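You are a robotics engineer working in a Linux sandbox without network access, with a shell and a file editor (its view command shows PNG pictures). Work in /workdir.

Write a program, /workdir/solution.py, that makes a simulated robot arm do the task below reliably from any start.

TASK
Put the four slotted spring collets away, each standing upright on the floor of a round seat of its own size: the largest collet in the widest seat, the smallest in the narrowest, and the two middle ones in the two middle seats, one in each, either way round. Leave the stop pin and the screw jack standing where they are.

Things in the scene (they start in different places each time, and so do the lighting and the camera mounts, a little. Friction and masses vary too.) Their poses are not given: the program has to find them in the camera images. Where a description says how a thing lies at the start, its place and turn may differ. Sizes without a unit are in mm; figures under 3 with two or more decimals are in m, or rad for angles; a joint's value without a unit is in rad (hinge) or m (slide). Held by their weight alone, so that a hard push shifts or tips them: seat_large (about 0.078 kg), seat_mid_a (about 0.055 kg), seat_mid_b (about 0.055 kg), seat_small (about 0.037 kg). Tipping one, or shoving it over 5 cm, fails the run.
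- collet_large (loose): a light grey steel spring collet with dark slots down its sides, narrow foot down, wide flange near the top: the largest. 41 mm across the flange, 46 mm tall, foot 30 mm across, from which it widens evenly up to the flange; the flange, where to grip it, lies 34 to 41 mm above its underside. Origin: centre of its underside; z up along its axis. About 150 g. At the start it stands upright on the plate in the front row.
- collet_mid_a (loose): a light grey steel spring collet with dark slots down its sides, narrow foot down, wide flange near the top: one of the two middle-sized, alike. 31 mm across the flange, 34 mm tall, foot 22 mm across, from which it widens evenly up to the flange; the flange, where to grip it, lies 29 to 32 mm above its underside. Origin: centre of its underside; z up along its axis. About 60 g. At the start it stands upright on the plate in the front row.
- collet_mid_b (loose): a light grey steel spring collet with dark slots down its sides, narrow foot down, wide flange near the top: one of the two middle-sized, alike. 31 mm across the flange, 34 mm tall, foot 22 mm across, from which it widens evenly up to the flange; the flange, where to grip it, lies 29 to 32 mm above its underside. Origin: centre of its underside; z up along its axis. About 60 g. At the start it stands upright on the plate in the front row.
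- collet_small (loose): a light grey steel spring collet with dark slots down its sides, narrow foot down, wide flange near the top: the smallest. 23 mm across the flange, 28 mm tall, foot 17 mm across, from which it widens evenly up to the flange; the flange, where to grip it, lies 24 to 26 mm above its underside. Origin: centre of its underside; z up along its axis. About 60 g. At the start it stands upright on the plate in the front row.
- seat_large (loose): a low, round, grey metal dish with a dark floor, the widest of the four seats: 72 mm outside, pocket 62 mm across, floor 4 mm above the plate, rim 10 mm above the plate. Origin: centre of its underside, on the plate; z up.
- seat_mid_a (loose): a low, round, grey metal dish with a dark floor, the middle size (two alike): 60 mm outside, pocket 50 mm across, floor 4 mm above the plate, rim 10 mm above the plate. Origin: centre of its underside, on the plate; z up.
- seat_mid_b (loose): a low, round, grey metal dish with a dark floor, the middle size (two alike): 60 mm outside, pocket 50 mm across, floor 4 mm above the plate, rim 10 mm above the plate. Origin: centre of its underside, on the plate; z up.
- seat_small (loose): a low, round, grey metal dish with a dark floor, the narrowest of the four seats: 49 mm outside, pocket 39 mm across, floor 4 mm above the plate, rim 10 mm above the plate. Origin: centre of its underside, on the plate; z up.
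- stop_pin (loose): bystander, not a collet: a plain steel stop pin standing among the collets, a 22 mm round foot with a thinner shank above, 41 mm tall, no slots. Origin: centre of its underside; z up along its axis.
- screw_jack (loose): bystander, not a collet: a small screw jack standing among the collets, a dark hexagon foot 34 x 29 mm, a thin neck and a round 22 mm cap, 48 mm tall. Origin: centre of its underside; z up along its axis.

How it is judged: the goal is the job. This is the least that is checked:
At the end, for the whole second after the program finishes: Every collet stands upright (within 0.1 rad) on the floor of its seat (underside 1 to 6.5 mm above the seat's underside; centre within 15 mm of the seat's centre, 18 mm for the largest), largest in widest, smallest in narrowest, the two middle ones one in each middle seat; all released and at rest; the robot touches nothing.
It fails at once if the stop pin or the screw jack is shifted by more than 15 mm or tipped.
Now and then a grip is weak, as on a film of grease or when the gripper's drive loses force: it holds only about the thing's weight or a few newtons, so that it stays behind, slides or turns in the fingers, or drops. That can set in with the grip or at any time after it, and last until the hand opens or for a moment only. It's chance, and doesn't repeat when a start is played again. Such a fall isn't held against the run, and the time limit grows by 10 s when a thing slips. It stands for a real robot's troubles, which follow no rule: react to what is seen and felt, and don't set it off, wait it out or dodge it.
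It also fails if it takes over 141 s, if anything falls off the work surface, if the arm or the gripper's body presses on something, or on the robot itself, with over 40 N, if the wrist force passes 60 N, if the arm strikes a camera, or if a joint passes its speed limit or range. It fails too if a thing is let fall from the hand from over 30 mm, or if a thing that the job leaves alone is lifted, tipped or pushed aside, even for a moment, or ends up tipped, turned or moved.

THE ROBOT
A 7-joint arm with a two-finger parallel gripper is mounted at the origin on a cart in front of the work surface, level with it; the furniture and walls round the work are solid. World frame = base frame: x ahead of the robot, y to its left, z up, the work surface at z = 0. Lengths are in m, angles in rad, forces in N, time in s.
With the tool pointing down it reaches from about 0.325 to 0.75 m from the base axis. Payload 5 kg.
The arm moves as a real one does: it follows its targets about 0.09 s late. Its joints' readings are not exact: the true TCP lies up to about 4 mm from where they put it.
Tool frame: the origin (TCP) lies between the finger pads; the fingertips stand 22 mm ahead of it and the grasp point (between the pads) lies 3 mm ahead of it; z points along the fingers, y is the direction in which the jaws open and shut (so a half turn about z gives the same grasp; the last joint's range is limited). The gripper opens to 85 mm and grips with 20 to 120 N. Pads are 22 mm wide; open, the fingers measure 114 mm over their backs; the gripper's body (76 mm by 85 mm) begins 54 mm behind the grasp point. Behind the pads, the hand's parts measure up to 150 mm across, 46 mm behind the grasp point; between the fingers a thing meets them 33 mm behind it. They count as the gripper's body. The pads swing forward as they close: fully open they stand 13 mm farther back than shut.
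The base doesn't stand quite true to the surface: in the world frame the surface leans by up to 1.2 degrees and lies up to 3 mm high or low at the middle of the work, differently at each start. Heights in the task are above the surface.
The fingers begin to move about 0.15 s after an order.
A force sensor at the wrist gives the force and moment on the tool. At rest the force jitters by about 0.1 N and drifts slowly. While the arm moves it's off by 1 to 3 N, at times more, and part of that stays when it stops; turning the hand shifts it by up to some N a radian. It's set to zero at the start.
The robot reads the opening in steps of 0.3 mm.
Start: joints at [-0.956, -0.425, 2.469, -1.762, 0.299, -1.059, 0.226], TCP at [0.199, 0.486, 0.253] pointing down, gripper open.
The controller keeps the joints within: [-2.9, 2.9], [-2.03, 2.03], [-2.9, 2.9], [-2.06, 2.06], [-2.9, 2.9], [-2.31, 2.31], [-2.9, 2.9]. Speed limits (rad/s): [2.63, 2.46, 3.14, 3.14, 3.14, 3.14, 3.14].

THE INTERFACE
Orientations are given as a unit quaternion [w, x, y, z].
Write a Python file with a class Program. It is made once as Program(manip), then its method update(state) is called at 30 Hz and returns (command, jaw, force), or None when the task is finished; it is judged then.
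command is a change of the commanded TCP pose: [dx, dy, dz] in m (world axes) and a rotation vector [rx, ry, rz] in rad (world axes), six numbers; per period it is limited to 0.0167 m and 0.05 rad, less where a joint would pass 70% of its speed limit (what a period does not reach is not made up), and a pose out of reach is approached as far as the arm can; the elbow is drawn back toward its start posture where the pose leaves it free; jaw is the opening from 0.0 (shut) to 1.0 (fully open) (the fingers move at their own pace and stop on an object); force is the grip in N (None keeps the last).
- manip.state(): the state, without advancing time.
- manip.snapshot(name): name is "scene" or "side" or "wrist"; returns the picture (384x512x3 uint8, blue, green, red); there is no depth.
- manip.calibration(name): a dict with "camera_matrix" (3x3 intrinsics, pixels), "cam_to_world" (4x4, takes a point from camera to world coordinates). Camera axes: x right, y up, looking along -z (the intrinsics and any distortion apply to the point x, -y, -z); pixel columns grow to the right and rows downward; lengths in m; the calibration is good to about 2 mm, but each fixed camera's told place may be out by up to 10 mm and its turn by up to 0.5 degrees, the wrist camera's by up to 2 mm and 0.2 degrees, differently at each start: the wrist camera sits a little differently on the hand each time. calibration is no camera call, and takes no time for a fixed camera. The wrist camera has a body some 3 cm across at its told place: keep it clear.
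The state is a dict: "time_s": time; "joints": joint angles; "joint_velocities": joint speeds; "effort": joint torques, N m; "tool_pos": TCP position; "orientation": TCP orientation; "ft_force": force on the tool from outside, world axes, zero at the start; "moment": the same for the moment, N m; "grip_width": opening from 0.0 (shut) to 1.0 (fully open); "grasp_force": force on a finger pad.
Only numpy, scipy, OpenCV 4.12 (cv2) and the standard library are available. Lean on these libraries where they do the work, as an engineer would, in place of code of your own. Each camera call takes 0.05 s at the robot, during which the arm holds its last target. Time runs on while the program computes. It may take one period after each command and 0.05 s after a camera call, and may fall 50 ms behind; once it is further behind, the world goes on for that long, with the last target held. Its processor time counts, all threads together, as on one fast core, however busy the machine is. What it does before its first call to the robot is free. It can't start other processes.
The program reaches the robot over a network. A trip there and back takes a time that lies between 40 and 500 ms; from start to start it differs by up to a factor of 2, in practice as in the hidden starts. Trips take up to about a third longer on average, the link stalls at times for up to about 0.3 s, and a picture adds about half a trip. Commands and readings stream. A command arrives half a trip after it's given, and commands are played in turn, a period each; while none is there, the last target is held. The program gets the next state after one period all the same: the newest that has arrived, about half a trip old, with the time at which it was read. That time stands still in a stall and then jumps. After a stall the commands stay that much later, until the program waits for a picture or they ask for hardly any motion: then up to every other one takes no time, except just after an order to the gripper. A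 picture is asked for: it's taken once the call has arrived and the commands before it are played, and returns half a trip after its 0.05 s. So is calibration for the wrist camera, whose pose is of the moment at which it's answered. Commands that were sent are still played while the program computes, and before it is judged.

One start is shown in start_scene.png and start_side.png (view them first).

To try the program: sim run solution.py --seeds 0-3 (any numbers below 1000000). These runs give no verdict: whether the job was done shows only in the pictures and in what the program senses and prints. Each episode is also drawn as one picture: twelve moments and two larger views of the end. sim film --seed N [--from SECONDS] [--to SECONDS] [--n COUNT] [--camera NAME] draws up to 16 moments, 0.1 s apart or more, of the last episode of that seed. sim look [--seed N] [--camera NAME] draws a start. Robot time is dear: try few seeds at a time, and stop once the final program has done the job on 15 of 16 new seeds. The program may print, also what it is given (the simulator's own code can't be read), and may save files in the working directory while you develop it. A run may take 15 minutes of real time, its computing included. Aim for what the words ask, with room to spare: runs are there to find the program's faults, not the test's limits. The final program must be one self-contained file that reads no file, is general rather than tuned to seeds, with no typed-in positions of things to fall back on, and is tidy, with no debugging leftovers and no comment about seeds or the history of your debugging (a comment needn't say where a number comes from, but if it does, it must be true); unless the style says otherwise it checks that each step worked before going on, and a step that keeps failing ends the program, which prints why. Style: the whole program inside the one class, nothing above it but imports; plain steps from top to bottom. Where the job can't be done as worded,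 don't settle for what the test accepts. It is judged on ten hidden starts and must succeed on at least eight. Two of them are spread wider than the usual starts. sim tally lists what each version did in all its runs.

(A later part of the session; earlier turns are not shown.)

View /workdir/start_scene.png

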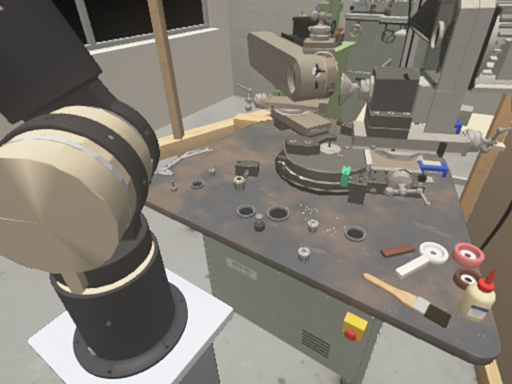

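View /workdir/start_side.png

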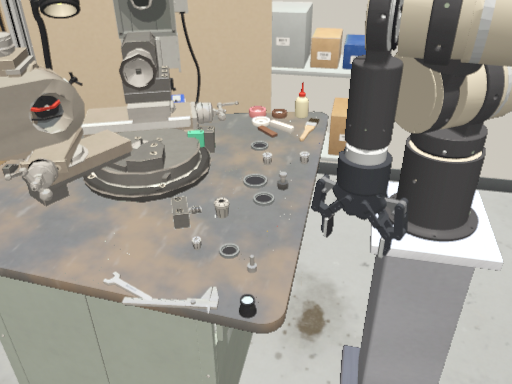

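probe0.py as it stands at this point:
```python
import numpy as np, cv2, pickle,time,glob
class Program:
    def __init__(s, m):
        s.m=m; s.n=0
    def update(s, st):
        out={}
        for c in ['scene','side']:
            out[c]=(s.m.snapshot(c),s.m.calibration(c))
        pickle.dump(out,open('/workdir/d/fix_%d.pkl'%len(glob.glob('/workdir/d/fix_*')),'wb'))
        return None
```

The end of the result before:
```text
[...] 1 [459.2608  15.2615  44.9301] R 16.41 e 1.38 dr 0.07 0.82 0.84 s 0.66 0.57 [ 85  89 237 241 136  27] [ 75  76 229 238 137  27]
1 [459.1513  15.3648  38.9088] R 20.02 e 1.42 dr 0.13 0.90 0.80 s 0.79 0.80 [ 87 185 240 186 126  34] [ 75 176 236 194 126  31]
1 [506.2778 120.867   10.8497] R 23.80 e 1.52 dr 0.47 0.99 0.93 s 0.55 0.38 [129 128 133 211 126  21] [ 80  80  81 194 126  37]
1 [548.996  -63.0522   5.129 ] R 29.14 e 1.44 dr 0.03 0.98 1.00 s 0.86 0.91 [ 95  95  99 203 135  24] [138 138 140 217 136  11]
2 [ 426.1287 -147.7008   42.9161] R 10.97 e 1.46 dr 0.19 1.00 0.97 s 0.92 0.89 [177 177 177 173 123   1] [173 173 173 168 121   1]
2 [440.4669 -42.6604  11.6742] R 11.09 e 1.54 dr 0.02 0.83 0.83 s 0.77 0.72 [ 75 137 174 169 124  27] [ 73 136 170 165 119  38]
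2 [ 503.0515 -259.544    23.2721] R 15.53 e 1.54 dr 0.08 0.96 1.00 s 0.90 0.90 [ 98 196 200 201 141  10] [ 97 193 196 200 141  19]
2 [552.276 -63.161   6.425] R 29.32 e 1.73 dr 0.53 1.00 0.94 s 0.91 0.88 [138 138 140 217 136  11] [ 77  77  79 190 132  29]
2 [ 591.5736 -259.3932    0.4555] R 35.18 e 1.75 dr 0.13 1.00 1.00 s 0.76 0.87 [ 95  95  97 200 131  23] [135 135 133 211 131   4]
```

```bash
cd /workdir; python3 -c "
import pickle,numpy as np
np.set_printoptions(precision=2,suppress=True,linewidth=200)
o,log=pickle.load(open('d/scan_0.pkl','rb'))
for k,P in((2,(0.48,-0.03,0.22)),(4,(0.48,-0.21,0.12))):
  t=o[k][2]['time_s']
  for s in log:
    if t-1.2<s['time_s']<t+.3:print(round(s['time_s'],3),(s['tool_pos']-P)*1000,abs(s['joint_velocities']).max().round(3),s['ft_force'])
o,log=pickle.load(open('d/scanB.pkl','rb'))
print([(round(s['time_s'],2),round(s['grip_width']*85,1)) for s in log if 18.1<s['time_s']<19.6])
"
```

```text
5.125 [ -0.06 127.17   0.26] 0.333 [ 0.75 -0.44 -0.26]
5.158 [  0.01 119.36   0.46] 0.358 [ 0.76 -0.68 -0.06]
5.192 [  0.05 111.36   0.62] 0.379 [-0.07  0.06  0.62]
5.225 [  0.08 103.21   0.76] 0.4 [-0.09 -2.33  0.19]
5.258 [ 0.08 94.96  0.85] 0.418 [ 1.25 -1.34  0.15]
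5.292 [ 0.09 86.63  0.93] 0.435 [ 0.48 -0.29 -1.14]
5.325 [ 0.13 78.2   1.02] 0.451 [ 0.63 -0.83 -0.08]
5.358 [ 0.19 69.75  1.12] 0.461 [0.98 0.01 0.68]
5.392 [ 0.24 61.42  1.2 ] 0.472 [ 0.18 -0.11  0.55]
5.425 [ 0.25 53.36  1.24] 0.471 [-0.06 -0.1   0.4 ]
5.458 [ 0.24 45.62  1.26] 0.47 [-0.12 -0.08  0.  ]
5.492 [ 0.2  38.25  1.24] 0.461 [ 0.52 -0.69 -0.77]
5.525 [ 0.16 31.31  1.22] 0.443 [-0.22 -0.39 -0.49]
5.558 [ 0.11 24.83  1.18] 0.42 [ 1.04 -0.93 -0.84]
5.592 [-0.   18.83  1.11] 0.39 [ 0.13 -0.62 -0.4 ]
5.625 [-0.22 13.33  0.98] 0.354 [ 0.22 -0.74  0.13]
5.658 [-0.49  8.43  0.83] 0.312 [-0.17 -0.78  0.31]
5.692 [-0.73  4.26  0.69] 0.263 [-0.56 -0.55  0.19]
5.725 [-0.81  1.01  0.62] 0.206 [-0.54 -1.12  0.93]
5.758 [-0.72 -1.29  0.59] 0.143 [ 0.09 -0.81  0.29]
5.792 [-0.54 -2.64  0.56] 0.08 [-0.19 -0.89 -0.41]
5.825 [-0.36 -3.14  0.5 ] 0.037 [ 0.2  -0.63 -0.2 ]
5.858 [-0.21 -2.93  0.41] 0.023 [ 0.01 -0.46 -0.28]
5.892 [-0.1  -2.34  0.3 ] 0.044 [-0.34  0.23 -0.21]
6.317 [ 0.2   1.54 -0.08] 0.002 [-0.1  -0.04 -0.17]
6.35 [ 0.2   1.55 -0.08] 0.001 [-0.04  0.13 -0.36]
6.383 [ 0.19  1.55 -0.07] 0.002 [ 0.03 -0.18 -0.09]
6.417 [ 0.19  1.55 -0.07] 0.001 [ 0.01 -0.06 -0.36]
6.45 [ 0.19  1.56 -0.06] 0.003 [-0.2  -0.13  0.  ]
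6.483 [ 0.18  1.55 -0.06] 0.002 [-0.18 -0.05 -0.05]
6.517 [ 0.18  1.56 -0.06] 0.009 [-0.31 -0.27 -0.04]
6.55 [ 0.19  1.54 -0.06] 0.038 [-0.14  0.12 -0.4 ]
6.583 [ 0.23  1.26 -0.04] 0.073 [-0.13  0.58  0.03]
8.317 [  0.16   0.29 100.04] 0.008 [-0.16 -0.55 -0.28]
8.35 [ 0.1   0.24 99.97] 0.013 [ 0.23 -0.29 -0.23]
8.383 [ 0.12  0.22 99.81] 0.042 [-0.68 -0.5   0.5 ]
8.417 [ 0.68  0.2  99.17] 0.152 [-0.37 -0.67  0.49]
8.45 [ 1.57  0.28 97.53] 0.267 [ 0.13 -0.48  1.15]
8.483 [ 2.35  0.53 94.57] 0.351 [ 0.58 -0.49  1.37]
8.517 [ 2.8   0.91 90.25] 0.412 [ 1.37 -0.48  1.59]
8.55 [ 2.95  1.3  84.71] 0.472 [ 0.77 -0.29  0.6 ]
8.583 [ 2.96  1.56 78.09] 0.528 [ 0.5  -0.18  1.2 ]
8.617 [ 2.87  1.65 70.59] 0.567 [-0.2  -0.09  0.65]
8.65 [ 2.65  1.57 62.4 ] 0.588 [0.39 0.8  1.26]
8.683 [ 2.27  1.33 53.75] 0.592 [ 0.64 -0.26  0.91]
8.717 [ 1.73  0.99 44.9 ] 0.578 [-0.19 -0.33 -1.27]
8.75 [ 1.06  0.58 36.1 ] 0.551 [-0.03  0.04 -1.02]
8.783 [ 0.3   0.13 27.61] 0.51 [-0.76  0.09 -0.66]
8.817 [-0.51 -0.33 19.7 ] 0.456 [-0.1  -0.07 -1.2 ]
8.85 [-1.33 -0.79 12.6 ] 0.391 [-0.48 -0.13 -1.1 ]
8.883 [-2.14 -1.22  6.51] 0.328 [ 0.07 -1.21 -1.55]
8.917 [-2.88 -1.63  1.62] 0.254 [ 0.26 -0.87 -1.61]
8.95 [-3.5  -2.   -1.85] 0.168 [ 0.06 -0.38 -1.33]
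8.983 [-3.87 -2.27 -3.79] 0.073 [ 0.69 -0.84 -1.59]
9.017 [-3.82 -2.4  -4.29] 0.024 [-0.19 -0.72 -1.32]
9.05 [-3.26 -2.23 -3.76] 0.072 [-0.24  0.23 -1.2 ]
9.483 [0.92 0.56 0.92] 0.051 [-0.17 -0.58  0.18]
9.517 [0.58 0.4  0.39] 0.044 [-0.04 -0.4  -0.2 ]
9.55 [ 0.33  0.27 -0.01] 0.027 [-0.2  -0.42 -0.01]
9.583 [ 0.17  0.19 -0.27] 0.018 [ 0.08 -0.33 -0.14]
9.617 [ 0.09  0.14 -0.4 ] 0.008 [-0.08 -0.35 -0.18]
9.65 [ 0.07  0.13 -0.43] 0.003 [ 0.04 -0.32 -0.47]
9.683 [ 0.03  0.12 -0.43] 0.005 [-0.01 -0.2  -0.23]
9.717 [-0.11  0.13 -0.48] 0.02 [ 0.18 -0.48 -0.01]
9.75 [-0.39  0.4  -0.58] 0.067 [ 0.53 -0.66  0.29]
[(18.12, 0.0), (18.15, 0.0), (18.18, 0.0), (18.22, 0.0), (18.26, 0.0), (18.28, 0.0), (18.32, 0.0), (18.36, 0.0), (18.39, 0.0), (18.42, 0.0), (18.45, 1.5), (18.49, 7.1), (18.52, 10.8), (18.55, 15.7), (18.59, 21.9), (18.62, 25.6), (18.65, 30.5), (18.68, 35.5), (18.72, 40.4), (18.75, 45.4), (18.78, 50.3), (18.82, 55.2), (18.85, 60.2), (18.88, 65.1), (18.92, 69.7), (18.95, 74.1), (18.98, 78.7), (19.02, 83.0), (19.05, 84.9), (19.08, 84.9), (19.12, 84.9), (19.15, 84.9), (19.18, 84.9), (19.23, 84.9), (19.25, 84.9), (19.28, 84.9), (19.32, 84.9), (19.35, 84.9), (19.38, 84.9), (19.42, 84.9), (19.45, 84.9), (19.48, 84.9), (19.52, 84.9), (19.55, 84.9), (19.58, 84.9)]
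```

```bash
cd /workdir; cat > solution.py <<'E'
import itertools

import cv2
import numpy as np
from scipy import fft
from scipy.spatial.transform import Rotation


class Program:
    """Stands four spring collets in their seats, guided by the wrist camera.

    The steps are generators that yield one motion command per period. A hand pose is
    (TCP position, yaw, lean); the lean is about the jaw axis and moves the wrist
    toward the camera's side.
    """

    RATE = 30
    STROKE = 0.085
    GRIP_FORCE = 40
    STRIP = np.array([[0.32, -0.42], [0.70, 0.50]])  # the free part of the plate
    WRIST_REACH = (0.475, 0.75)  # any nearer and the elbow swings out
    SEAT_FLOOR = 0.004
    CARRY_HEIGHT = 0.068
    # The bright circle by which each thing is known: radius, height above its underside.
    CIRCLES = {
        "large seat": (0.0351, 0.010), "middle seat": (0.0290, 0.010), "small seat": (0.0236, 0.010),
        "large collet": (0.0163, 0.046), "middle collet": (0.0154, 0.0325), "small collet": (0.0115, 0.0265),
        "screw jack": (0.0109, 0.048), "stop pin": (0.0110, 0.015),
    }
    # Foot radius, flange radius, height of the flange's middle, height.
    COLLETS = {
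        "large collet": (0.015, 0.0205, 0.0375, 0.046),
        "middle collet": (0.011, 0.0155, 0.0305, 0.034),
        "small collet": (0.0085, 0.0115, 0.025, 0.028),
    }

    class Failure(Exception):
        """The job cannot go on."""

    def __init__(self, manip):
        self.manip = manip
        self.jaw = 1.0
        self.steps = self.job()

    def update(self, state):
        self.state = state
        try:
            return next(self.steps), self.jaw, self.GRIP_FORCE
        except StopIteration:
            return None
        except self.Failure as reason:
            print("Stopped:", reason)
            return None

    # ---------------------------------------------------------------- the job

    def job(self):
        self.prepare()
        yield from self.survey()
        for collet, seat in self.pair_up():
            for _ in range(4):
                lean, pick_yaw, place_yaw = self.plan_hand(collet, seat)
                if not (yield from self.pick(collet, pick_yaw, lean)):
                    continue
                yield from self.place(collet, seat, place_yaw)
                break
        print("done", self.state["time_s"])

    def prepare(self):
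        """Note the start pose and how the camera sits on the hand."""
        calibration = self.manip.calibration("wrist")
        tool = self.tool_frame(self.state)
        self.intrinsics = calibration["camera_matrix"]
        self.camera_mount = np.linalg.inv(tool) @ calibration["cam_to_world"]
        self.pos, self.yaw, self.lean = tool[:3, 3], np.arctan2(tool[1, 0], tool[0, 0]), 0.0

    def survey(self):
        """Sweep the camera along the plate until all ten things are found."""
        self.jaw = 0.0
        views = []
        for y in np.linspace(0.39, -0.27, 5):
            yield from self.move([0.515, y, 0.29], 0, 0)
            view = yield from self.photograph()
            across = np.clip(view["eye"][1] + np.array([-0.32, 0.32]), *self.STRIP[:, 1])
            views.append(self.find_circles(view, np.c_[self.STRIP[:, 0], across], 0.025,
                                           [0.0108, 0.0118, 0.0162, 0.0228, 0.028, 0.0338]))
        missing = self.identify(self.match_views(views))
        for t in self.things:
            print(t["kind"], t["at"].round(4), round(t["misfit"], 2), round(t["z"] - self.surface(t["at"]), 4))
        print(self.plane, self.state["time_s"])
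        if missing:
            raise self.Failure(f"cannot find the {missing}")

    def pair_up(self):
        """Give each collet a seat, by the shortest carries."""
        pairs = []
        for size in ("small", "middle", "large"):
            collets, seats = ([t for t in self.things if t["kind"] == f"{size} {what}"] for what in ("collet", "seat"))
            pairs += min((list(zip(collets, order)) for order in itertools.permutations(seats)),
                         key=lambda option: sum(np.linalg.norm(c["at"] - s["at"]) for c, s in option))
        return sorted(pairs, key=lambda pair: pair[0]["at"][1])

    def plan_hand(self, collet, seat):
        """Choose one lean and two yaws that are in reach and keep the fingers clear."""
        yaws = np.linspace(-1.5, 1.5, 31)
        heading = np.c_[np.cos(yaws), np.sin(yaws)]
        sideways = heading[:, ::-1] * [-1, 1]
        span = self.COLLETS[collet["kind"]][1] + 0.028
        options = []
        for lean in np.arange(0, 0.41, 0.05):
            total, chosen = 3 * lean, []
            for at, bias in ((collet["at"], 0.5), (seat["at"], 1.0)):
                wrist = np.linalg.norm(at + heading * self.wrist_shift(lean), axis=1)
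                cost = bias * yaws ** 2 + 2000 * abs(wrist - np.clip(wrist, *self.WRIST_REACH))
                for other in self.things:
                    if other is not collet and "seat" not in other["kind"]:
                        away = other["at"] - at
                        gap = np.hypot(np.maximum(abs(sideways @ away) - span, 0),
                                       np.maximum(abs(heading @ away) - 0.014, 0)) - 0.02
                        cost += (np.maximum(0.02 - gap, 0) / 0.008) ** 2
                total += cost.min()
                chosen.append(yaws[cost.argmin()])
            options.append((total, lean, *chosen))
        print("plan", collet["kind"], np.round(min(options), 2))
        return min(options)[1:]

    def pick(self, collet, yaw, lean):
        _, radius, flange, _ = self.COLLETS[collet["kind"]]
        self.jaw = (2 * radius + 0.022) / self.STROKE
        base = np.r_[collet["at"], self.surface(collet["at"])]
        yield from self.move(base + [0, 0, 0.11], yaw, lean)
        view = yield from self.photograph()
        seen = self.find_upright(view, collet["kind"], base)
        print("seen", seen, None if seen is None else (seen - base).round(4))
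        if seen is None:
            raise self.Failure("lost")
        base = (seen + base) / 2
        self.hold_height = flange + 0.009
        grip = np.r_[seen[:2], base[2] + self.hold_height] - self.tool_axes(yaw, lean)[:, 2] * [0.009, 0.009, 0]
        yield from self.move(grip, yaw, lean, gentle=True)
        yield from self.arrive()
        yield from self.set_jaw(0)
        print("gripped", self.state["time_s"], self.width(), self.state["grasp_force"], self.state["ft_force"].round(2), (self.state["tool_pos"] - grip).round(4))
        yield from self.move(grip + [0, 0, self.CARRY_HEIGHT], yaw, lean, gentle=True)
        view = yield from self.photograph()
        print("lifted", self.state["time_s"], self.width(), self.state["grasp_force"], self.state["ft_force"].round(2))
        return abs(self.width() - 2 * radius) < 0.004

    def place(self, collet, seat, yaw):
        _, radius, flange, _ = self.COLLETS[collet["kind"]]
        lean = self.lean
        floor = np.r_[seat["at"], self.surface(seat["at"]) + self.SEAT_FLOOR]
        goal = floor + [0, 0, self.hold_height] - self.tool_axes(yaw, lean)[:, 2] * [0.009, 0.009, 0]
        yield from self.move(goal + [0, 0, self.CARRY_HEIGHT], yaw, lean)
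        view = yield from self.photograph()
        print("carried", self.state["time_s"], self.width(), self.state["grasp_force"], self.state["ft_force"].round(2))
        yield from self.move(goal + [0, 0, 0.006], yaw, lean, gentle=True)
        yield from self.arrive()
        touched = yield from self.touch_down(0.012)
        print("touch", touched, self.state["time_s"], (self.state["tool_pos"] - goal).round(4), self.state["ft_force"].round(2))
        yield from self.set_jaw(2 * radius + 0.014)
        yield from self.move(goal + [0, 0, 0.075], yaw, lean, gentle=True)
        view = yield from self.photograph()
        seen = self.find_upright(view, collet["kind"], floor)
        print("placed", None if seen is None else (seen - floor).round(4))
        collet["at"] = seat["at"]

    # ---------------------------------------------------------------- motion

    def tool_frame(self, state):
        frame = np.eye(4)
        frame[:3, :3] = Rotation.from_quat(state["orientation"], scalar_first=True).as_matrix()
        frame[:3, 3] = state["tool_pos"]
        return frame

    def tool_axes(self, yaw, lean):
        return Rotation.from_euler("ZYX", [yaw, lean, np.pi]).as_matrix()

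    def wrist_shift(self, lean):
        return 0.351 * np.sin(lean)

    def width(self):
        return self.state["grip_width"] * self.STROKE

    def wait(self, seconds):
        for _ in range(round(seconds * self.RATE)):
            yield np.zeros(6)

    def step_to(self, pos, yaw, lean):
        turn = self.tool_axes(yaw, lean) @ self.tool_axes(self.yaw, self.lean).T
        command = np.r_[pos - self.pos, Rotation.from_matrix(turn).as_rotvec()]
        self.pos, self.yaw, self.lean = pos, yaw, lean
        return command

    def move(self, pos, yaw, lean, gentle=False):
        """Go smoothly to a pose, the wrist on an arc round the base so that it stays in reach."""
        def polar_pose(pos, yaw, lean):
            wrist = complex(*pos[:2]) + self.wrist_shift(lean) * np.exp(1j * yaw)
            return np.array([abs(wrist), np.angle(wrist), pos[2], yaw, lean])

        start, end = polar_pose(self.pos, self.yaw, self.lean), polar_pose(pos, yaw, lean)
        distance = np.linalg.norm(pos - self.pos)
        turn = np.linalg.norm((end - start)[3:])
        seconds = max(distance / 0.22, np.sqrt(distance / (0.06 if gentle else 0.18)), turn / 0.7,
                      self.wrist_shift(abs(lean - self.lean)) / 0.15, 0.3)
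        for t in np.linspace(0, 1, int(seconds * self.RATE) + 1)[1:]:
            reach, bearing, z, yaw, lean = start + (end - start) * t ** 3 * (10 - 15 * t + 6 * t * t)
            xy = reach * np.exp(1j * bearing) - self.wrist_shift(lean) * np.exp(1j * yaw)
            yield self.step_to(np.array([xy.real, xy.imag, z]), yaw, lean)

    def is_still(self):
        return abs(self.state["joint_velocities"]).max() < 0.02

    def pose_error(self):
        tool = self.tool_frame(self.state)
        turn = Rotation.from_matrix(self.tool_axes(self.yaw, self.lean) @ tool[:3, :3].T)
        return np.r_[self.pos - tool[:3, 3], turn.as_rotvec()]

    def arrive(self):
        """Wait until the arm rests at the commanded pose, making up any shortfall."""
        for _ in range(3):
            deadline = self.state["time_s"] + 1.5
            while self.state["time_s"] < deadline:
                yield np.zeros(6)
                error = self.pose_error()
                if self.is_still() and abs(error[:3]).max() < 0.002 and abs(error[3:]).max() < 0.01:
                    return
            print("shortfall", error.round(4))
            for _ in range(15):
                yield error / 15
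        raise self.Failure("the arm does not reach its target")

    def set_jaw(self, opening):
        """Order an opening and wait until the fingers have moved and stopped."""
        self.jaw = min(opening / self.STROKE, 1.0)
        before = last = self.width()
        began = changed = self.state["time_s"]
        while self.state["time_s"] < began + 2.0:
            yield np.zeros(6)
            if abs(self.width() - last) > 0.0005:
                last, changed = self.width(), self.state["time_s"]
            if abs(last - before) > 0.002 and self.state["time_s"] > changed + 0.15:
                return

    def touch_down(self, travel):
        """Creep down until the wrist feels support."""
        forces = []
        for _ in range(5):
            yield np.zeros(6)
            forces.append(self.state["ft_force"][2])
        free, step = np.mean(forces), 0.005 / self.RATE
        for i in range(int(travel / step) + 20):
            yield self.step_to(self.pos - [0, 0, step if i < travel / step else 0], self.yaw, self.lean)
            forces.append(self.state["ft_force"][2])
            if min(forces[-2:]) > free + 2.5:
                yield from self.move(np.r_[self.pos[:2], self.state["tool_pos"][2]], self.yaw, self.lean)
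                return True
        return False

    # ---------------------------------------------------------------- vision

    def photograph(self):
        """Take a wrist picture with the arm at rest, and note where the camera was."""
        for pause in (0.3, 0.15, 0.15, 0.3):
            yield from self.wait(pause)
            picture = self.manip.snapshot("wrist")
            self.state = self.manip.state()
            if abs(self.state["joint_velocities"]).max() < 0.04:
                break
            print("retake")
        camera = self.tool_frame(self.state) @ self.camera_mount
        return {"colour": picture, "grey": cv2.cvtColor(picture, cv2.COLOR_BGR2GRAY).astype(np.float32),
                "eye": camera[:3, 3], "to_pixels": self.intrinsics @ np.diag([1, -1, -1]) @ camera[:3, :3].T}

    def flatten(self, view, box, z):
        """Redraw a box on the level z as seen from straight above, where level circles are round."""
        step = (view["eye"][2] - z) / self.intrinsics[0, 0]
        warp = view["to_pixels"] @ np.c_[[step, 0, 0], [0, step, 0], np.r_[box[0], z] - view["eye"]]
        flat = cv2.warpPerspective(view["grey"], warp, tuple(((box[1] - box[0]) / step).astype(int)),
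                                   flags=cv2.INTER_CUBIC | cv2.WARP_INVERSE_MAP, borderMode=cv2.BORDER_REPLICATE)
        return flat, step

    def rings(self, flat, centre, radii):
        """Brightness at 96 bearings (rows) and the given radii (columns) round a centre."""
        bearings = np.linspace(0, 2 * np.pi, 96, endpoint=False)[:, None]
        return cv2.remap(flat, np.float32(centre[0] + np.cos(bearings) * radii),
                         np.float32(centre[1] + np.sin(bearings) * radii),
                         cv2.INTER_CUBIC, borderMode=cv2.BORDER_REPLICATE)

    def fit_circle(self, flat, centre, radius):
        """Fit a circle to a bright thing's outline; also return the share of it that was seen."""
        bearings = np.linspace(0, 2 * np.pi, 96, endpoint=False)
        model = np.c_[np.cos(bearings), np.sin(bearings), np.ones(96)]
        for span in (max(2, 0.08 * radius), 1.4):
            offsets = np.linspace(-span, span, 29)
            fall = self.rings(flat, centre, radius + offsets - 0.6) - self.rings(flat, centre, radius + offsets + 0.6)
            edge = offsets[fall.argmax(1)]
            weight = seen = (fall.max(1) > 5) & (abs(edge) < span)
            for scale in (1, 0.6, 0.4, 0.4):
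                change = np.linalg.lstsq(model * weight[:, None], edge * weight, rcond=None)[0]
                residual = edge - model @ change
                weight = seen / (1 + (residual / scale) ** 2)
            centre, radius = centre + change[:2], radius + change[2]
        return centre, radius, np.mean(seen & (abs(residual) < 0.6))

    def find_circles(self, view, box, z, radii):
        """Find bright level circles that look about as large as the given radii at height z."""
        flat, step = self.flatten(view, box, z)
        slope_y, slope_x = np.gradient(cv2.GaussianBlur(flat, (5, 5), 0.8))
        shape = [fft.next_fast_len(n) for n in flat.shape]
        edges = fft.fft2((slope_x + 1j * slope_y) / np.sqrt(slope_x ** 2 + slope_y ** 2 + 9), shape)
        circles = []
        for guess in np.array(radii) / step:
            half = int(guess) + 4
            y, x = np.mgrid[-half:half + 1, -half:half + 1]
            ring = np.exp(-0.5 * ((np.hypot(x, y) - guess) / 0.9) ** 2)
            kernel = np.complex64(ring / ring.sum() * np.exp(-1j * np.arctan2(y, x)))
            score = fft.ifft2(edges * fft.fft2(kernel, shape)).real[half:flat.shape[0], half:flat.shape[1]].copy()
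            for peak in np.argwhere((score > 0.33) & (score == cv2.dilate(score, np.ones((11, 11))))):
                centre, radius, share = self.fit_circle(flat, peak[::-1], guess)
                if share < 0.55 or any(abs(c["pixels"] - [*centre, radius]).max() < 1 for c in circles):
                    continue
                bore, face = (np.median(self.rings(flat, centre, radius * np.array(f))) for f in ([0.1, 0.2], [0.6, 0.7]))
                depth = view["eye"][2] - z
                circles.append({"pixels": np.r_[centre, radius], "share": share, "bore": bore / face,
                                "eye": view["eye"], "size": radius * step / depth,
                                "ray": (np.r_[box[0] + centre * step, z] - view["eye"]) / depth})
        return circles

    def match_views(self, views):
        """Triangulate the circles that two views have in common."""
        discs = []
        for first, second in itertools.combinations(views, 2):
            for pair in itertools.product(first, second):
                if abs(pair[0]["size"] / pair[1]["size"] - 1) > 0.3:
                    continue
                rows = np.vstack([np.c_[np.eye(2), c["ray"][:2]] for c in pair])
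                hits = np.concatenate([c["eye"][:2] + c["ray"][:2] * c["eye"][2] for c in pair])
                centre = np.linalg.lstsq(rows, hits, rcond=None)[0]
                radii = [c["size"] * (c["eye"][2] - centre[2]) for c in pair]
                if -0.02 < centre[2] < 0.07 and abs(rows @ centre - hits).max() < 0.004 and np.ptp(radii) < 0.0013:
                    discs.append({"centre": centre, "radius": np.mean(radii), "bore": min(c["bore"] for c in pair),
                                  "share": min(c["share"] for c in pair)})
        return discs

    def surface(self, at):
        return self.plane @ [1, at[0] - 0.5, at[1]]

    def identify(self, discs):
        """Name the discs by radius and height, and fit the surface; return what is missing, if anything."""
        self.things, self.plane = [], np.zeros(3)
        for kind, (radius, height) in self.CIRCLES.items():
            def misfit(disc):
                off_level = disc["centre"][2] - height - self.surface(disc["centre"])
                wrong_bore = disc["bore"] > 0.85 if "collet" in kind else kind == "screw jack" and disc["bore"] < 0.9
                return (((disc["radius"] - radius) / 0.0006) ** 2 + (off_level / (0.008 if "seat" in kind else 0.003)) ** 2
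                        + 10 * (1 - disc["share"]) + 8 * wrong_bore)

            for _ in range(2 if "middle" in kind else 1):
                free = [d for d in discs if misfit(d) < 14
                        and all(np.linalg.norm(d["centre"][:2] - t["at"]) > 0.025 for t in self.things)]
                if not free:
                    return kind
                best = min(free, key=misfit)
                alike = [d for d in free if np.linalg.norm(d["centre"] - best["centre"]) < 0.008]
                centre = np.average([d["centre"] for d in alike], 0, [1 / (1 + misfit(d)) for d in alike])
                self.things.append({"kind": kind, "at": centre[:2], "z": centre[2] - height, "misfit": misfit(best)})
                rows = [[1, t["at"][0] - 0.5, t["at"][1]] for t in self.things]
                self.plane = np.linalg.lstsq(np.vstack([rows, np.diag([0.2, 0.1, 0.1])]),
                                             [t["z"] for t in self.things] + [0, 0, 0], rcond=None)[0]
        return None

    def find_upright(self, view, kind, near):
        """Where the underside of a collet standing near a point is, judged by the size of its top."""
        radius, height = self.CIRCLES[kind]
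        box = near[:2] + np.array([[-0.045], [0.045]])
        found = [(c["share"], c["eye"] + c["ray"] * radius / c["size"] - [0, 0, height])
                 for c in self.find_circles(view, box, near[2] + height, [radius])]
        found = [f for f in found if abs(f[1][2] - near[2]) < 0.008]
        return max(found, key=lambda f: f[0])[1] if found else None
E
cat > mkdev.py <<'E'
import sys
src=open('solution.py').read()
extra=open(sys.argv[1]).read() if len(sys.argv)>1 else ''
open('dev.py','w').write(src.replace('class Program:','class Base:')+'''

import pickle,os,time
class Program(Base):
    def __init__(s,m):
        super().__init__(m); s.log=[]; s.pics=[]; s.id='%05d'%(time.time_ns()//1000%100000); print('ID',s.id)
    def photograph(s,*a,**k):
        v=yield from super().photograph(*a,**k)
        s.pics.append(({k:x for k,x in v.items() if k!='grey'},s.state)); return v
    def update(s,st):
        s.log.append((st,s.jaw))
        r=None
        try: r=super().update(st)
        except Exception:
            import traceback; print(traceback.format_exc())
        if r is None or st['time_s']>138 and len(s.log)%100==0:
            pickle.dump(dict(pics=s.pics,log=s.log,K=s.intrinsics,mount=s.camera_mount,things=getattr(s,'things',None),plane=getattr(s,'plane',None)),open('/workdir/d/run_%s.pkl'%s.id,'wb'))
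        return r
'''+extra)
E
cat > show.py <<'E'
import sys,pickle,cv2,numpy as np
d=pickle.load(open(f'd/run_{sys.argv[1]}.pkl','rb'))
a=int(sys.argv[2]) if len(sys.argv)>2 else 0;b=int(sys.argv[3]) if len(sys.argv)>3 else 99
ims=[]
for i,(v,s) in list(enumerate(d['pics']))[a:b]:
    im=v['colour'].copy();cv2.putText(im,'%d %.1f'%(i,s['time_s']),(5,20),0,.6,(0,255,255));ims.append(im)
while len(ims)%4:ims.append(ims[0]*0)
cv2.imwrite('s0.png',np.vstack([np.hstack(ims[i:i+4]) for i in range(0,len(ims),4)]))
E
python3 mkdev.py; time sim run dev.py --seeds 2-3
```

```text
seed 2: stopped at 39.64 s: the force at the wrist passed 60 N (39.64 s, 0.35 s of it while the program computed)
  peaks (forces smoothed over 0.04 s; joint_speed as a share of its limit): {'wrist_N': 60.51, 'joint_speed': 0.37}
  printed:
    ID 81024
    retake
    large seat [ 0.4547 -0.1258] 2.23 -0.0014
    middle seat [0.5691 0.1124] 1.6 -0.0005
    middle seat [0.5894 0.2839] 1.05 0.0014
    small seat [ 0.4576 -0.2691] 1.49 0.0003
    large collet [0.5129 0.0455] 1.0 -0.0003
    middle collet [0.3843 0.1801] 0.64 -0.0001
    middle collet [ 0.3551 -0.3073] 0.83 0.0011
    small collet [ 0.5653 -0.1578] 2.16 -0.0007
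    screw jack [0.4554 0.312 ] 0.36 0.0002
    stop pin [ 0.5257 -0.2266] 1.91 -0.0001
    [-0.00179898 -0.00667475  0.02786824] 10.1083
    plan middle collet [0.15 0.05 0.   0.  ]
    seen [ 0.35764931 -0.31022258 -0.0067847 ] [ 0.0026 -0.0029  0.0026]
    gripped 14.7417 0.02807786885245902 38.42860836535692 [-0.07  2.27 13.06] [-0.0002  0.      0.0001]
    lifted 16.525 0.029312060889929745 8.147872822241151 [ 0.02 -0.28 -0.62]
    carried 19.4 0.029312060889929745 8.149192119731099 [-0.02 -0.25 -0.55]
    shortfall [-0.     -0.0002 -0.0001  0.0001 -0.0001  0.    ]
    touch False 26.3667 [-0.0001 -0.0002 -0.0063] [-0.14 -0.08  0.58]
    placed [0.0033 0.0015 0.0019]
    plan small collet [0.01 0.   0.1  0.  ]
    seen [ 0.56678361 -0.16005046 -0.00398174] [ 0.0014 -0.0022  0.0027]
    gripped 33.0583 0.0200556206088993 38.77775807515718 [-1.45 -0.81  7.33] [ 0.0004 -0.0002  0.0004]
    lifted 34.9083 0.0200556206088993 39.07019575824961 [-0.26 -0.27 -0.65]
    carried 36.55 0.0200556206088993 39.07464358722791 [ 0.02 -0.1  -0.24]
seed 3: stopped at 56.03 s: the force at the wrist passed 60 N (56.03 s, 0.4 s of it while the program computed)
  peaks (forces smoothed over 0.04 s; joint_speed as a share of its limit): {'wrist_N': 60.36, 'joint_speed': 0.36}
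  printed:
    ID 81012
    retake
    large seat [0.5471 0.2924] 0.89 -0.0002
    middle seat [ 4.545e-01 -3.000e-04] 0.77 0.0002
    middle seat [0.5701 0.0106] 0.35 -0.0007
    small seat [ 0.4827 -0.1239] 0.58 -0.0005
    large collet [ 0.5008 -0.2212] 1.03 0.0011
    middle collet [0.4359 0.151 ] 0.24 -0.0001
    middle collet [0.46   0.2396] 0.38 0.0001
    small collet [ 0.4299 -0.1675] 0.74 0.0001
    screw jack [ 0.3895 -0.2233] 0.29 -0.001
    stop pin [0.4728 0.3143] 1.9 0.0007
    [-0.00332964  0.0022575   0.01725685] 9.0
    plan large collet [0. 0. 0. 0.]
    seen [ 0.50206822 -0.22293738 -0.0062318 ] [ 0.0013 -0.0018  0.0009]
    gripped 12.4417 0.03887704918032787 35.23517330177128 [-7.83  1.08 39.85] [ 0.0006 -0.0001  0.0006]
    lifted 14.0333 0.03856850117096019 40.325631997548044 [-0.34 -0.14 -1.52]
    carried 16.925 0.03856850117096019 40.32954828813672 [-0.19  0.24 -1.74]
    touch True 20.7583 [ 0.0004 -0.     -0.004 ] [-7.26  1.78 36.68]
    placed [ 0.0005  0.0003 -0.003 ]
    plan small collet [0.2  0.05 0.3  0.  ]
    seen [ 0.43149968 -0.17091636 -0.00488036] [ 0.0016 -0.0034  0.0015]
    gripped 27.7083 0.0200556206088993 38.09498137648461 [-3.86  5.05 25.56] [0.0007 0.0003 0.0003]
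    lifted 29.3 0.0200556206088993 39.07819808548993 [ 0.18  0.01 -0.37]
    carried 30.4583 0.0200556206088993 39.0833578069396 [ 0.25 -0.51 -0.71]
    touch True 33.225 [ 0.0004 -0.0002  0.0012] [-3.81  6.51 48.04]
    placed [0.0003 0.0001 0.0024]
    plan middle collet [0.3 0.1 0.  0. ]
    seen [ 0.43649411  0.14878657 -0.00280739] [ 0.0006 -0.0022 -0.0019]
    gripped 39.2083 0.02807786885245902 36.789119619643316 [-3.   -0.98 36.4 ] [0.0004 0.0004 0.0005]
    lifted 40.8 0.02807786885245902 39.43347780033946 [ 0.12 -0.08 -0.7 ]
    carried 42.2583 0.02807786885245902 39.43839882616885 [-0.08 -0.4  -0.84]
    touch True 44.9917 [ 0.0003 -0.0001  0.0013] [-4.26  3.29 54.29]
    placed [0.0005 0.0002 0.0008]
    plan middle collet [0.18 0.   0.6  0.  ]
    seen [ 0.46029054  0.23821239 -0.00177205] [ 0.0003 -0.0014 -0.0025]
    gripped 50.875 0.02807786885245902 36.906517372699454 [-5.55 -1.37 34.18] [0.0003 0.0006 0.0005]
    lifted 52.4667 0.027769320843091333 39.43592524687119 [ 0.   -0.05 -1.15]
    carried 54.1917 0.027769320843091333 39.45580978463113 [ 0.29  0.23 -0.73]
seed 2 drawn, picture: /workdir/pics/film_12_2.png
seed 3 drawn, picture: /workdir/pics/film_12_3.png
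2 run

real	2m58.464s
user	0m0.074s
sys	0m0.018s
```

```bash
cd /workdir; cat > fl.py <<'E'
import pickle,numpy as np,sys
np.set_printoptions(precision=2,suppress=True,linewidth=200)
d=pickle.load(open(f'd/run_{sys.argv[1]}.pkl','rb'))
for s,j in d['log'][::int(sys.argv[4]) if len(sys.argv)>4 else 1]:
    if float(sys.argv[2])<s['time_s']<float(sys.argv[3]):print('%.2f'%s['time_s'],s['tool_pos']*1000,s['ft_force'],'w %.1f g %.1f jaw %.1f'%(s['grip_width']*85,s['grasp_force'],j*85))
E
ls d; python3 fl.py 81012 11.7 12.9; echo; python3 fl.py 81012 43.9 45.5; python3 show.py 81012 0 20
```

```text
fix_0.pkl
fix_1.pkl
fix_2.pkl
fix_3.pkl
fix_4.pkl
fix_5.pkl
scanB.pkl
scan_0.pkl
scan_1.pkl

Traceback (most recent call last):
  File "/workdir/fl.py", line 3, in <module>
    d=pickle.load(open(f'd/run_{sys.argv[1]}.pkl','rb'))
                  ~~~~^^^^^^^^^^^^^^^^^^^^^^^^^^^^^^^^^
FileNotFoundError: [Errno 2] No such file or directory: 'd/run_81012.pkl'
Traceback (most recent call last):
  File "/workdir/fl.py", line 3, in <module>
    d=pickle.load(open(f'd/run_{sys.argv[1]}.pkl','rb'))
                  ~~~~^^^^^^^^^^^^^^^^^^^^^^^^^^^^^^^^^
FileNotFoundError: [Errno 2] No such file or directory: 'd/run_81012.pkl'
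Traceback (most recent call last):
  File "/workdir/show.py", line 2, in <module>
    d=pickle.load(open(f'd/run_{sys.argv[1]}.pkl','rb'))
                  ~~~~^^^^^^^^^^^^^^^^^^^^^^^^^^^^^^^^^
FileNotFoundError: [Errno 2] No such file or directory: 'd/run_81012.pkl'
```

```bash
cd /workdir; cat > mkdev.py <<'E'
import sys
src=open('solution.py').read()
extra=open(sys.argv[1]).read() if len(sys.argv)>1 else ''
open('dev.py','w').write(src.replace('class Program:','class Base:')+'''

import pickle,os,time
class Program(Base):
    def __init__(s,m):
        super().__init__(m); s.id='%05d'%(time.time_ns()//1000%100000); print('ID',s.id)
        s.f=open('/workdir/d/run_%s.pkl'%s.id,'wb',buffering=0)
    def photograph(s,*a,**k):
        v=yield from super().photograph(*a,**k)
        s.f.write(pickle.dumps(('pic',{k:x for k,x in v.items() if k!='grey'},s.state)))
        s.f.write(pickle.dumps(('info',dict(K=s.intrinsics,mount=s.camera_mount,things=getattr(s,'things',None),plane=getattr(s,'plane',None)),0)))
        return v
    def update(s,st):
        s.f.write(pickle.dumps(('log',st,s.jaw)))
        try: return super().update(st)
        except Exception:
            import traceback; print(traceback.format_exc())
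'''+extra)
E
cat > ld.py <<'E'
import pickle,cv2,numpy as np
def load(i):
    d=dict(pics=[],log=[]);f=open(f'/workdir/d/run_{i}.pkl','rb')
    while 1:
        try:k,a,b=pickle.load(f)
        except Exception:return d
        if k=='pic':a['grey']=cv2.cvtColor(a['colour'],cv2.COLOR_BGR2GRAY).astype('f4');d['pics'].append((a,b))
        elif k=='log':d['log'].append((a,b))
        else:d.update(a)
E
sed -i "s/^d=pickle.load.*/from ld import load;d=load(sys.argv[1])/" fl.py show.py
python3 - <<'E'
s=open('solution.py').read()
s=s.replace("GRIP_FORCE = 40","GRIP_FORCE = 20")
s=s.replace("        base = (seen + base) / 2\n","")
a=s.index("        free, step = np.mean");b=s.index("    # ------",a)
s=s[:a]+'''        free, bottom = np.mean(forces), self.pos[2] - travel
        lag = self.state["tool_pos"][2] - self.pos[2]
        while self.pos[2] > bottom:
            ahead = self.state["tool_pos"][2] - lag - self.pos[2]
            speed = 0.004 if ahead < 0.0007 else 0.0005
            yield self.step_to(self.pos - [0, 0, speed / self.RATE], self.yaw, self.lean)
            forces.append(self.state["ft_force"][2])
            if min(forces[-2:]) > free + 2:
                print("contact", self.state["tool_pos"][2] - bottom - travel / 2)
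                yield from self.move(np.r_[self.pos[:2], self.state["tool_pos"][2] - lag], self.yaw, self.lean)
                return True
        return False

'''+s[b:]
s=s.replace("        yield from self.move(grip + [0, 0, self.CARRY","        view = yield from self.photograph()\n        yield from self.move(grip + [0, 0, self.CARRY")
open('solution.py','w').write(s)
E
python3 mkdev.py; time sim run dev.py --seeds 2-3
```

```text
seed 2: ran (78.02 s, 0.27 s of it while the program computed)
  peaks (forces smoothed over 0.04 s; joint_speed as a share of its limit): {'wrist_N': 43.42, 'joint_speed': 0.51}
  printed:
    ID 44377
    retake
    large seat [ 0.4546 -0.1258] 1.82 -0.0014
    middle seat [0.5691 0.1124] 1.87 -0.0003
    middle seat [0.5894 0.2839] 1.06 0.0014
    small seat [ 0.4575 -0.2692] 0.82 0.0004
    large collet [0.5129 0.0455] 1.14 -0.0003
    middle collet [0.3843 0.1801] 0.72 -0.0001
    middle collet [ 0.3547 -0.3074] 0.92 0.0011
    small collet [ 0.5651 -0.158 ] 2.33 -0.0008
    screw jack [0.4554 0.312 ] 0.43 0.0002
    stop pin [ 0.5256 -0.2268] 1.53 -0.0002
    [-0.00196852 -0.00685871  0.0287024 ] 10.05
    plan middle collet [0.15 0.05 0.   0.  ]
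    seen [ 0.35757964 -0.31024053 -0.00689568] [ 0.0028 -0.0028  0.0029]
    gripped 14.6833 0.02900351288056206 19.09022514213575 [0.14 1.21 8.31] [-0.0003  0.     -0.    ]
    lifted 17.2083 0.02869496487119438 19.804167952643184 [-0.3  -0.1  -0.76]
    carried 20.0833 0.02869496487119438 19.810123400602606 [-0.15 -0.11 -0.66]
    shortfall [-0.     -0.0002 -0.0001  0.0001 -0.0001  0.    ]
    contact -0.0040348457943881425
    touch True 29.6833 [ 0.0002 -0.     -0.0042] [-2.13  1.03 18.99]
    placed [ 0.0028 -0.0007  0.0018]
    plan small collet [0.01 0.   0.1  0.  ]
    seen [ 0.56724654 -0.16011535 -0.00285165] [ 0.0021 -0.0021  0.0041]
    gripped 36.5083 0.020981264637002343 19.31452611432178 [-1.36 -0.42  5.64] [ 0.0004 -0.0001  0.0003]
    lifted 39.025 0.02067271662763466 19.58529709285358 [ 0.06 -0.17 -0.36]
    carried 40.6583 0.02067271662763466 19.59030400721531 [-0.02  0.18 -0.84]
    contact 0.000802306513166583
    touch True 44.2583 [ 0.0005 -0.      0.0002] [-3.73  0.93 33.33]
    placed [0.0007 0.0001 0.0052]
    plan large collet [0.15 0.05 0.   0.  ]
    seen [5.14748208e-01 4.44588953e-02 8.50541066e-05] [ 0.0018 -0.001   0.0008]
    gripped 51.7583 0.03949414519906323 19.64362752200941 [-1.   -0.06  5.32] [0.0001 0.     0.0002]
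    lifted 54.275 0.03949414519906323 20.35705362298131 [-0.26 -0.07 -1.31]
    carried 56.0083 0.03949414519906323 20.36386076934832 [-0.37 -0.14 -1.28]
    contact 0.002015216453463744
    touch True 59.175 [ 0.0003 -0.0001  0.0015] [-5.18  3.71 42.8 ]
    placed [0.0004 0.0001 0.003 ]
    plan middle collet [0.47 0.15 0.2  0.  ]
    seen [0.38403896 0.17766787 0.00083529] [-0.0003 -0.0024 -0.0032]
    gripped 66.0083 0.02869496487119438 18.48436000283982 [-1.74 -0.76 16.95] [0.0002 0.0001 0.0002]
    lifted 68.5083 0.02869496487119438 19.792038315790705 [-0.03  0.02 -0.68]
    carried 70.4083 0.02869496487119438 19.795525621448178 [-0.17  0.12 -0.29]
    contact 0.0008817572349669924
    touch True 74.0083 [ 0.0003 -0.      0.0006] [-2.68 -0.   25.71]
    placed [ 0.0008 -0.0006 -0.0013]
    done 76.5917
seed 3: ran (62.33 s, 0.36 s of it while the program computed)
  peaks (forces smoothed over 0.04 s; joint_speed as a share of its limit): {'wrist_N': 40.13, 'joint_speed': 0.37}
  printed:
    ID 06138
    retake
    large seat [0.5471 0.2923] 0.89 -0.0002
    middle seat [ 4.545e-01 -2.000e-04] 0.71 0.0
    middle seat [0.5701 0.0106] 0.33 -0.0006
    small seat [ 0.4827 -0.1238] 0.54 -0.0005
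    large collet [ 0.5007 -0.2212] 1.05 0.0011
    middle collet [0.4599 0.2396] 0.28 0.0001
    middle collet [0.4358 0.151 ] 0.53 -0.0
    small collet [ 0.4299 -0.1676] 0.43 0.0002
    screw jack [ 0.3895 -0.2234] 0.25 -0.0009
    stop pin [0.4728 0.3143] 1.87 0.0007
    [-0.00341223  0.00217072  0.01734811] 8.9583
    plan large collet [0. 0. 0. 0.]
    seen [ 0.50207484 -0.22291113 -0.00622333] [ 0.0014 -0.0017  0.001 ]
    gripped 12.4083 0.03949414519906323 17.72411675134208 [-4.29  0.74 26.37] [ 0.0005 -0.0002  0.0005]
    lifted 14.5667 0.03949414519906323 20.368165536783636 [ 0.07 -0.24 -1.97]
    carried 17.4583 0.03949414519906323 20.604102220950153 [ 0.01 -0.19 -1.8 ]
    contact -0.0018413743835385358
    touch True 21.325 [ 0.0003 -0.     -0.002 ] [-6.64  0.77 32.88]
    placed [-0.0003  0.0003 -0.0031]
    plan small collet [0.2  0.05 0.3  0.  ]
    seen [ 0.43155513 -0.1708972  -0.00473126] [ 0.0017 -0.0033  0.0017]
    gripped 28.2083 0.020981264637002343 19.01555837073829 [-2.11  4.22 19.56] [0.0006 0.0003 0.0002]
    lifted 30.3583 0.020981264637002343 19.590517412871122 [ 0.08 -0.39 -0.43]
    carried 31.5167 0.020981264637002343 19.594939415110275 [ 0.3   0.34 -0.62]
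    contact 0.000710796550519208
    touch True 34.7167 [ 0.0003 -0.0002  0.0003] [-2.47  3.57 36.58]
    placed [-0.0003  0.0004  0.0025]
    plan middle collet [0.3 0.1 0.  0. ]
    seen [ 0.43652462  0.14879171 -0.002683  ] [ 0.0007 -0.0022 -0.0018]
    gripped 40.6667 0.02900351288056206 18.47140590485651 [-1.69 -0.16 22.64] [0.0004 0.0003 0.0004]
    lifted 42.825 0.02869496487119438 19.81496601498293 [ 0.19 -0.22 -0.76]
    carried 44.2833 0.02869496487119438 19.820078641732835 [ 0.15 -0.24 -1.03]
    contact 0.002548210929290624
    touch True 47.05 [ 0.0002 -0.0001  0.0022] [-2.74  1.87 39.41]
    placed [0.0004 0.0001 0.001 ]
    plan middle collet [0.18 0.   0.6  0.  ]
    seen [ 0.46031679  0.23828367 -0.00168703] [ 0.0004 -0.0013 -0.0023]
    gripped 52.875 0.02900351288056206 18.311284149822313 [-3.18 -0.32 21.79] [0.0002 0.0006 0.0004]
    lifted 55.025 0.02900351288056206 19.822652069851756 [-0.17  0.01 -0.96]
    carried 56.7417 0.02900351288056206 19.827682551112957 [ 0.29 -0.17 -0.84]
    contact 0.005918321088829883
    touch True 58.7417 [ 0.0005 -0.0002  0.0054] [-3.17  0.87 28.15]
    placed [-0.0007 -0.0012  0.0028]
    done 60.9667
seed 2 drawn, picture: /workdir/pics/film_14_2.png
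seed 3 drawn, picture: /workdir/pics/film_14_3.png
2 run

real	2m10.668s
user	0m0.053s
sys	0m0.008s
```

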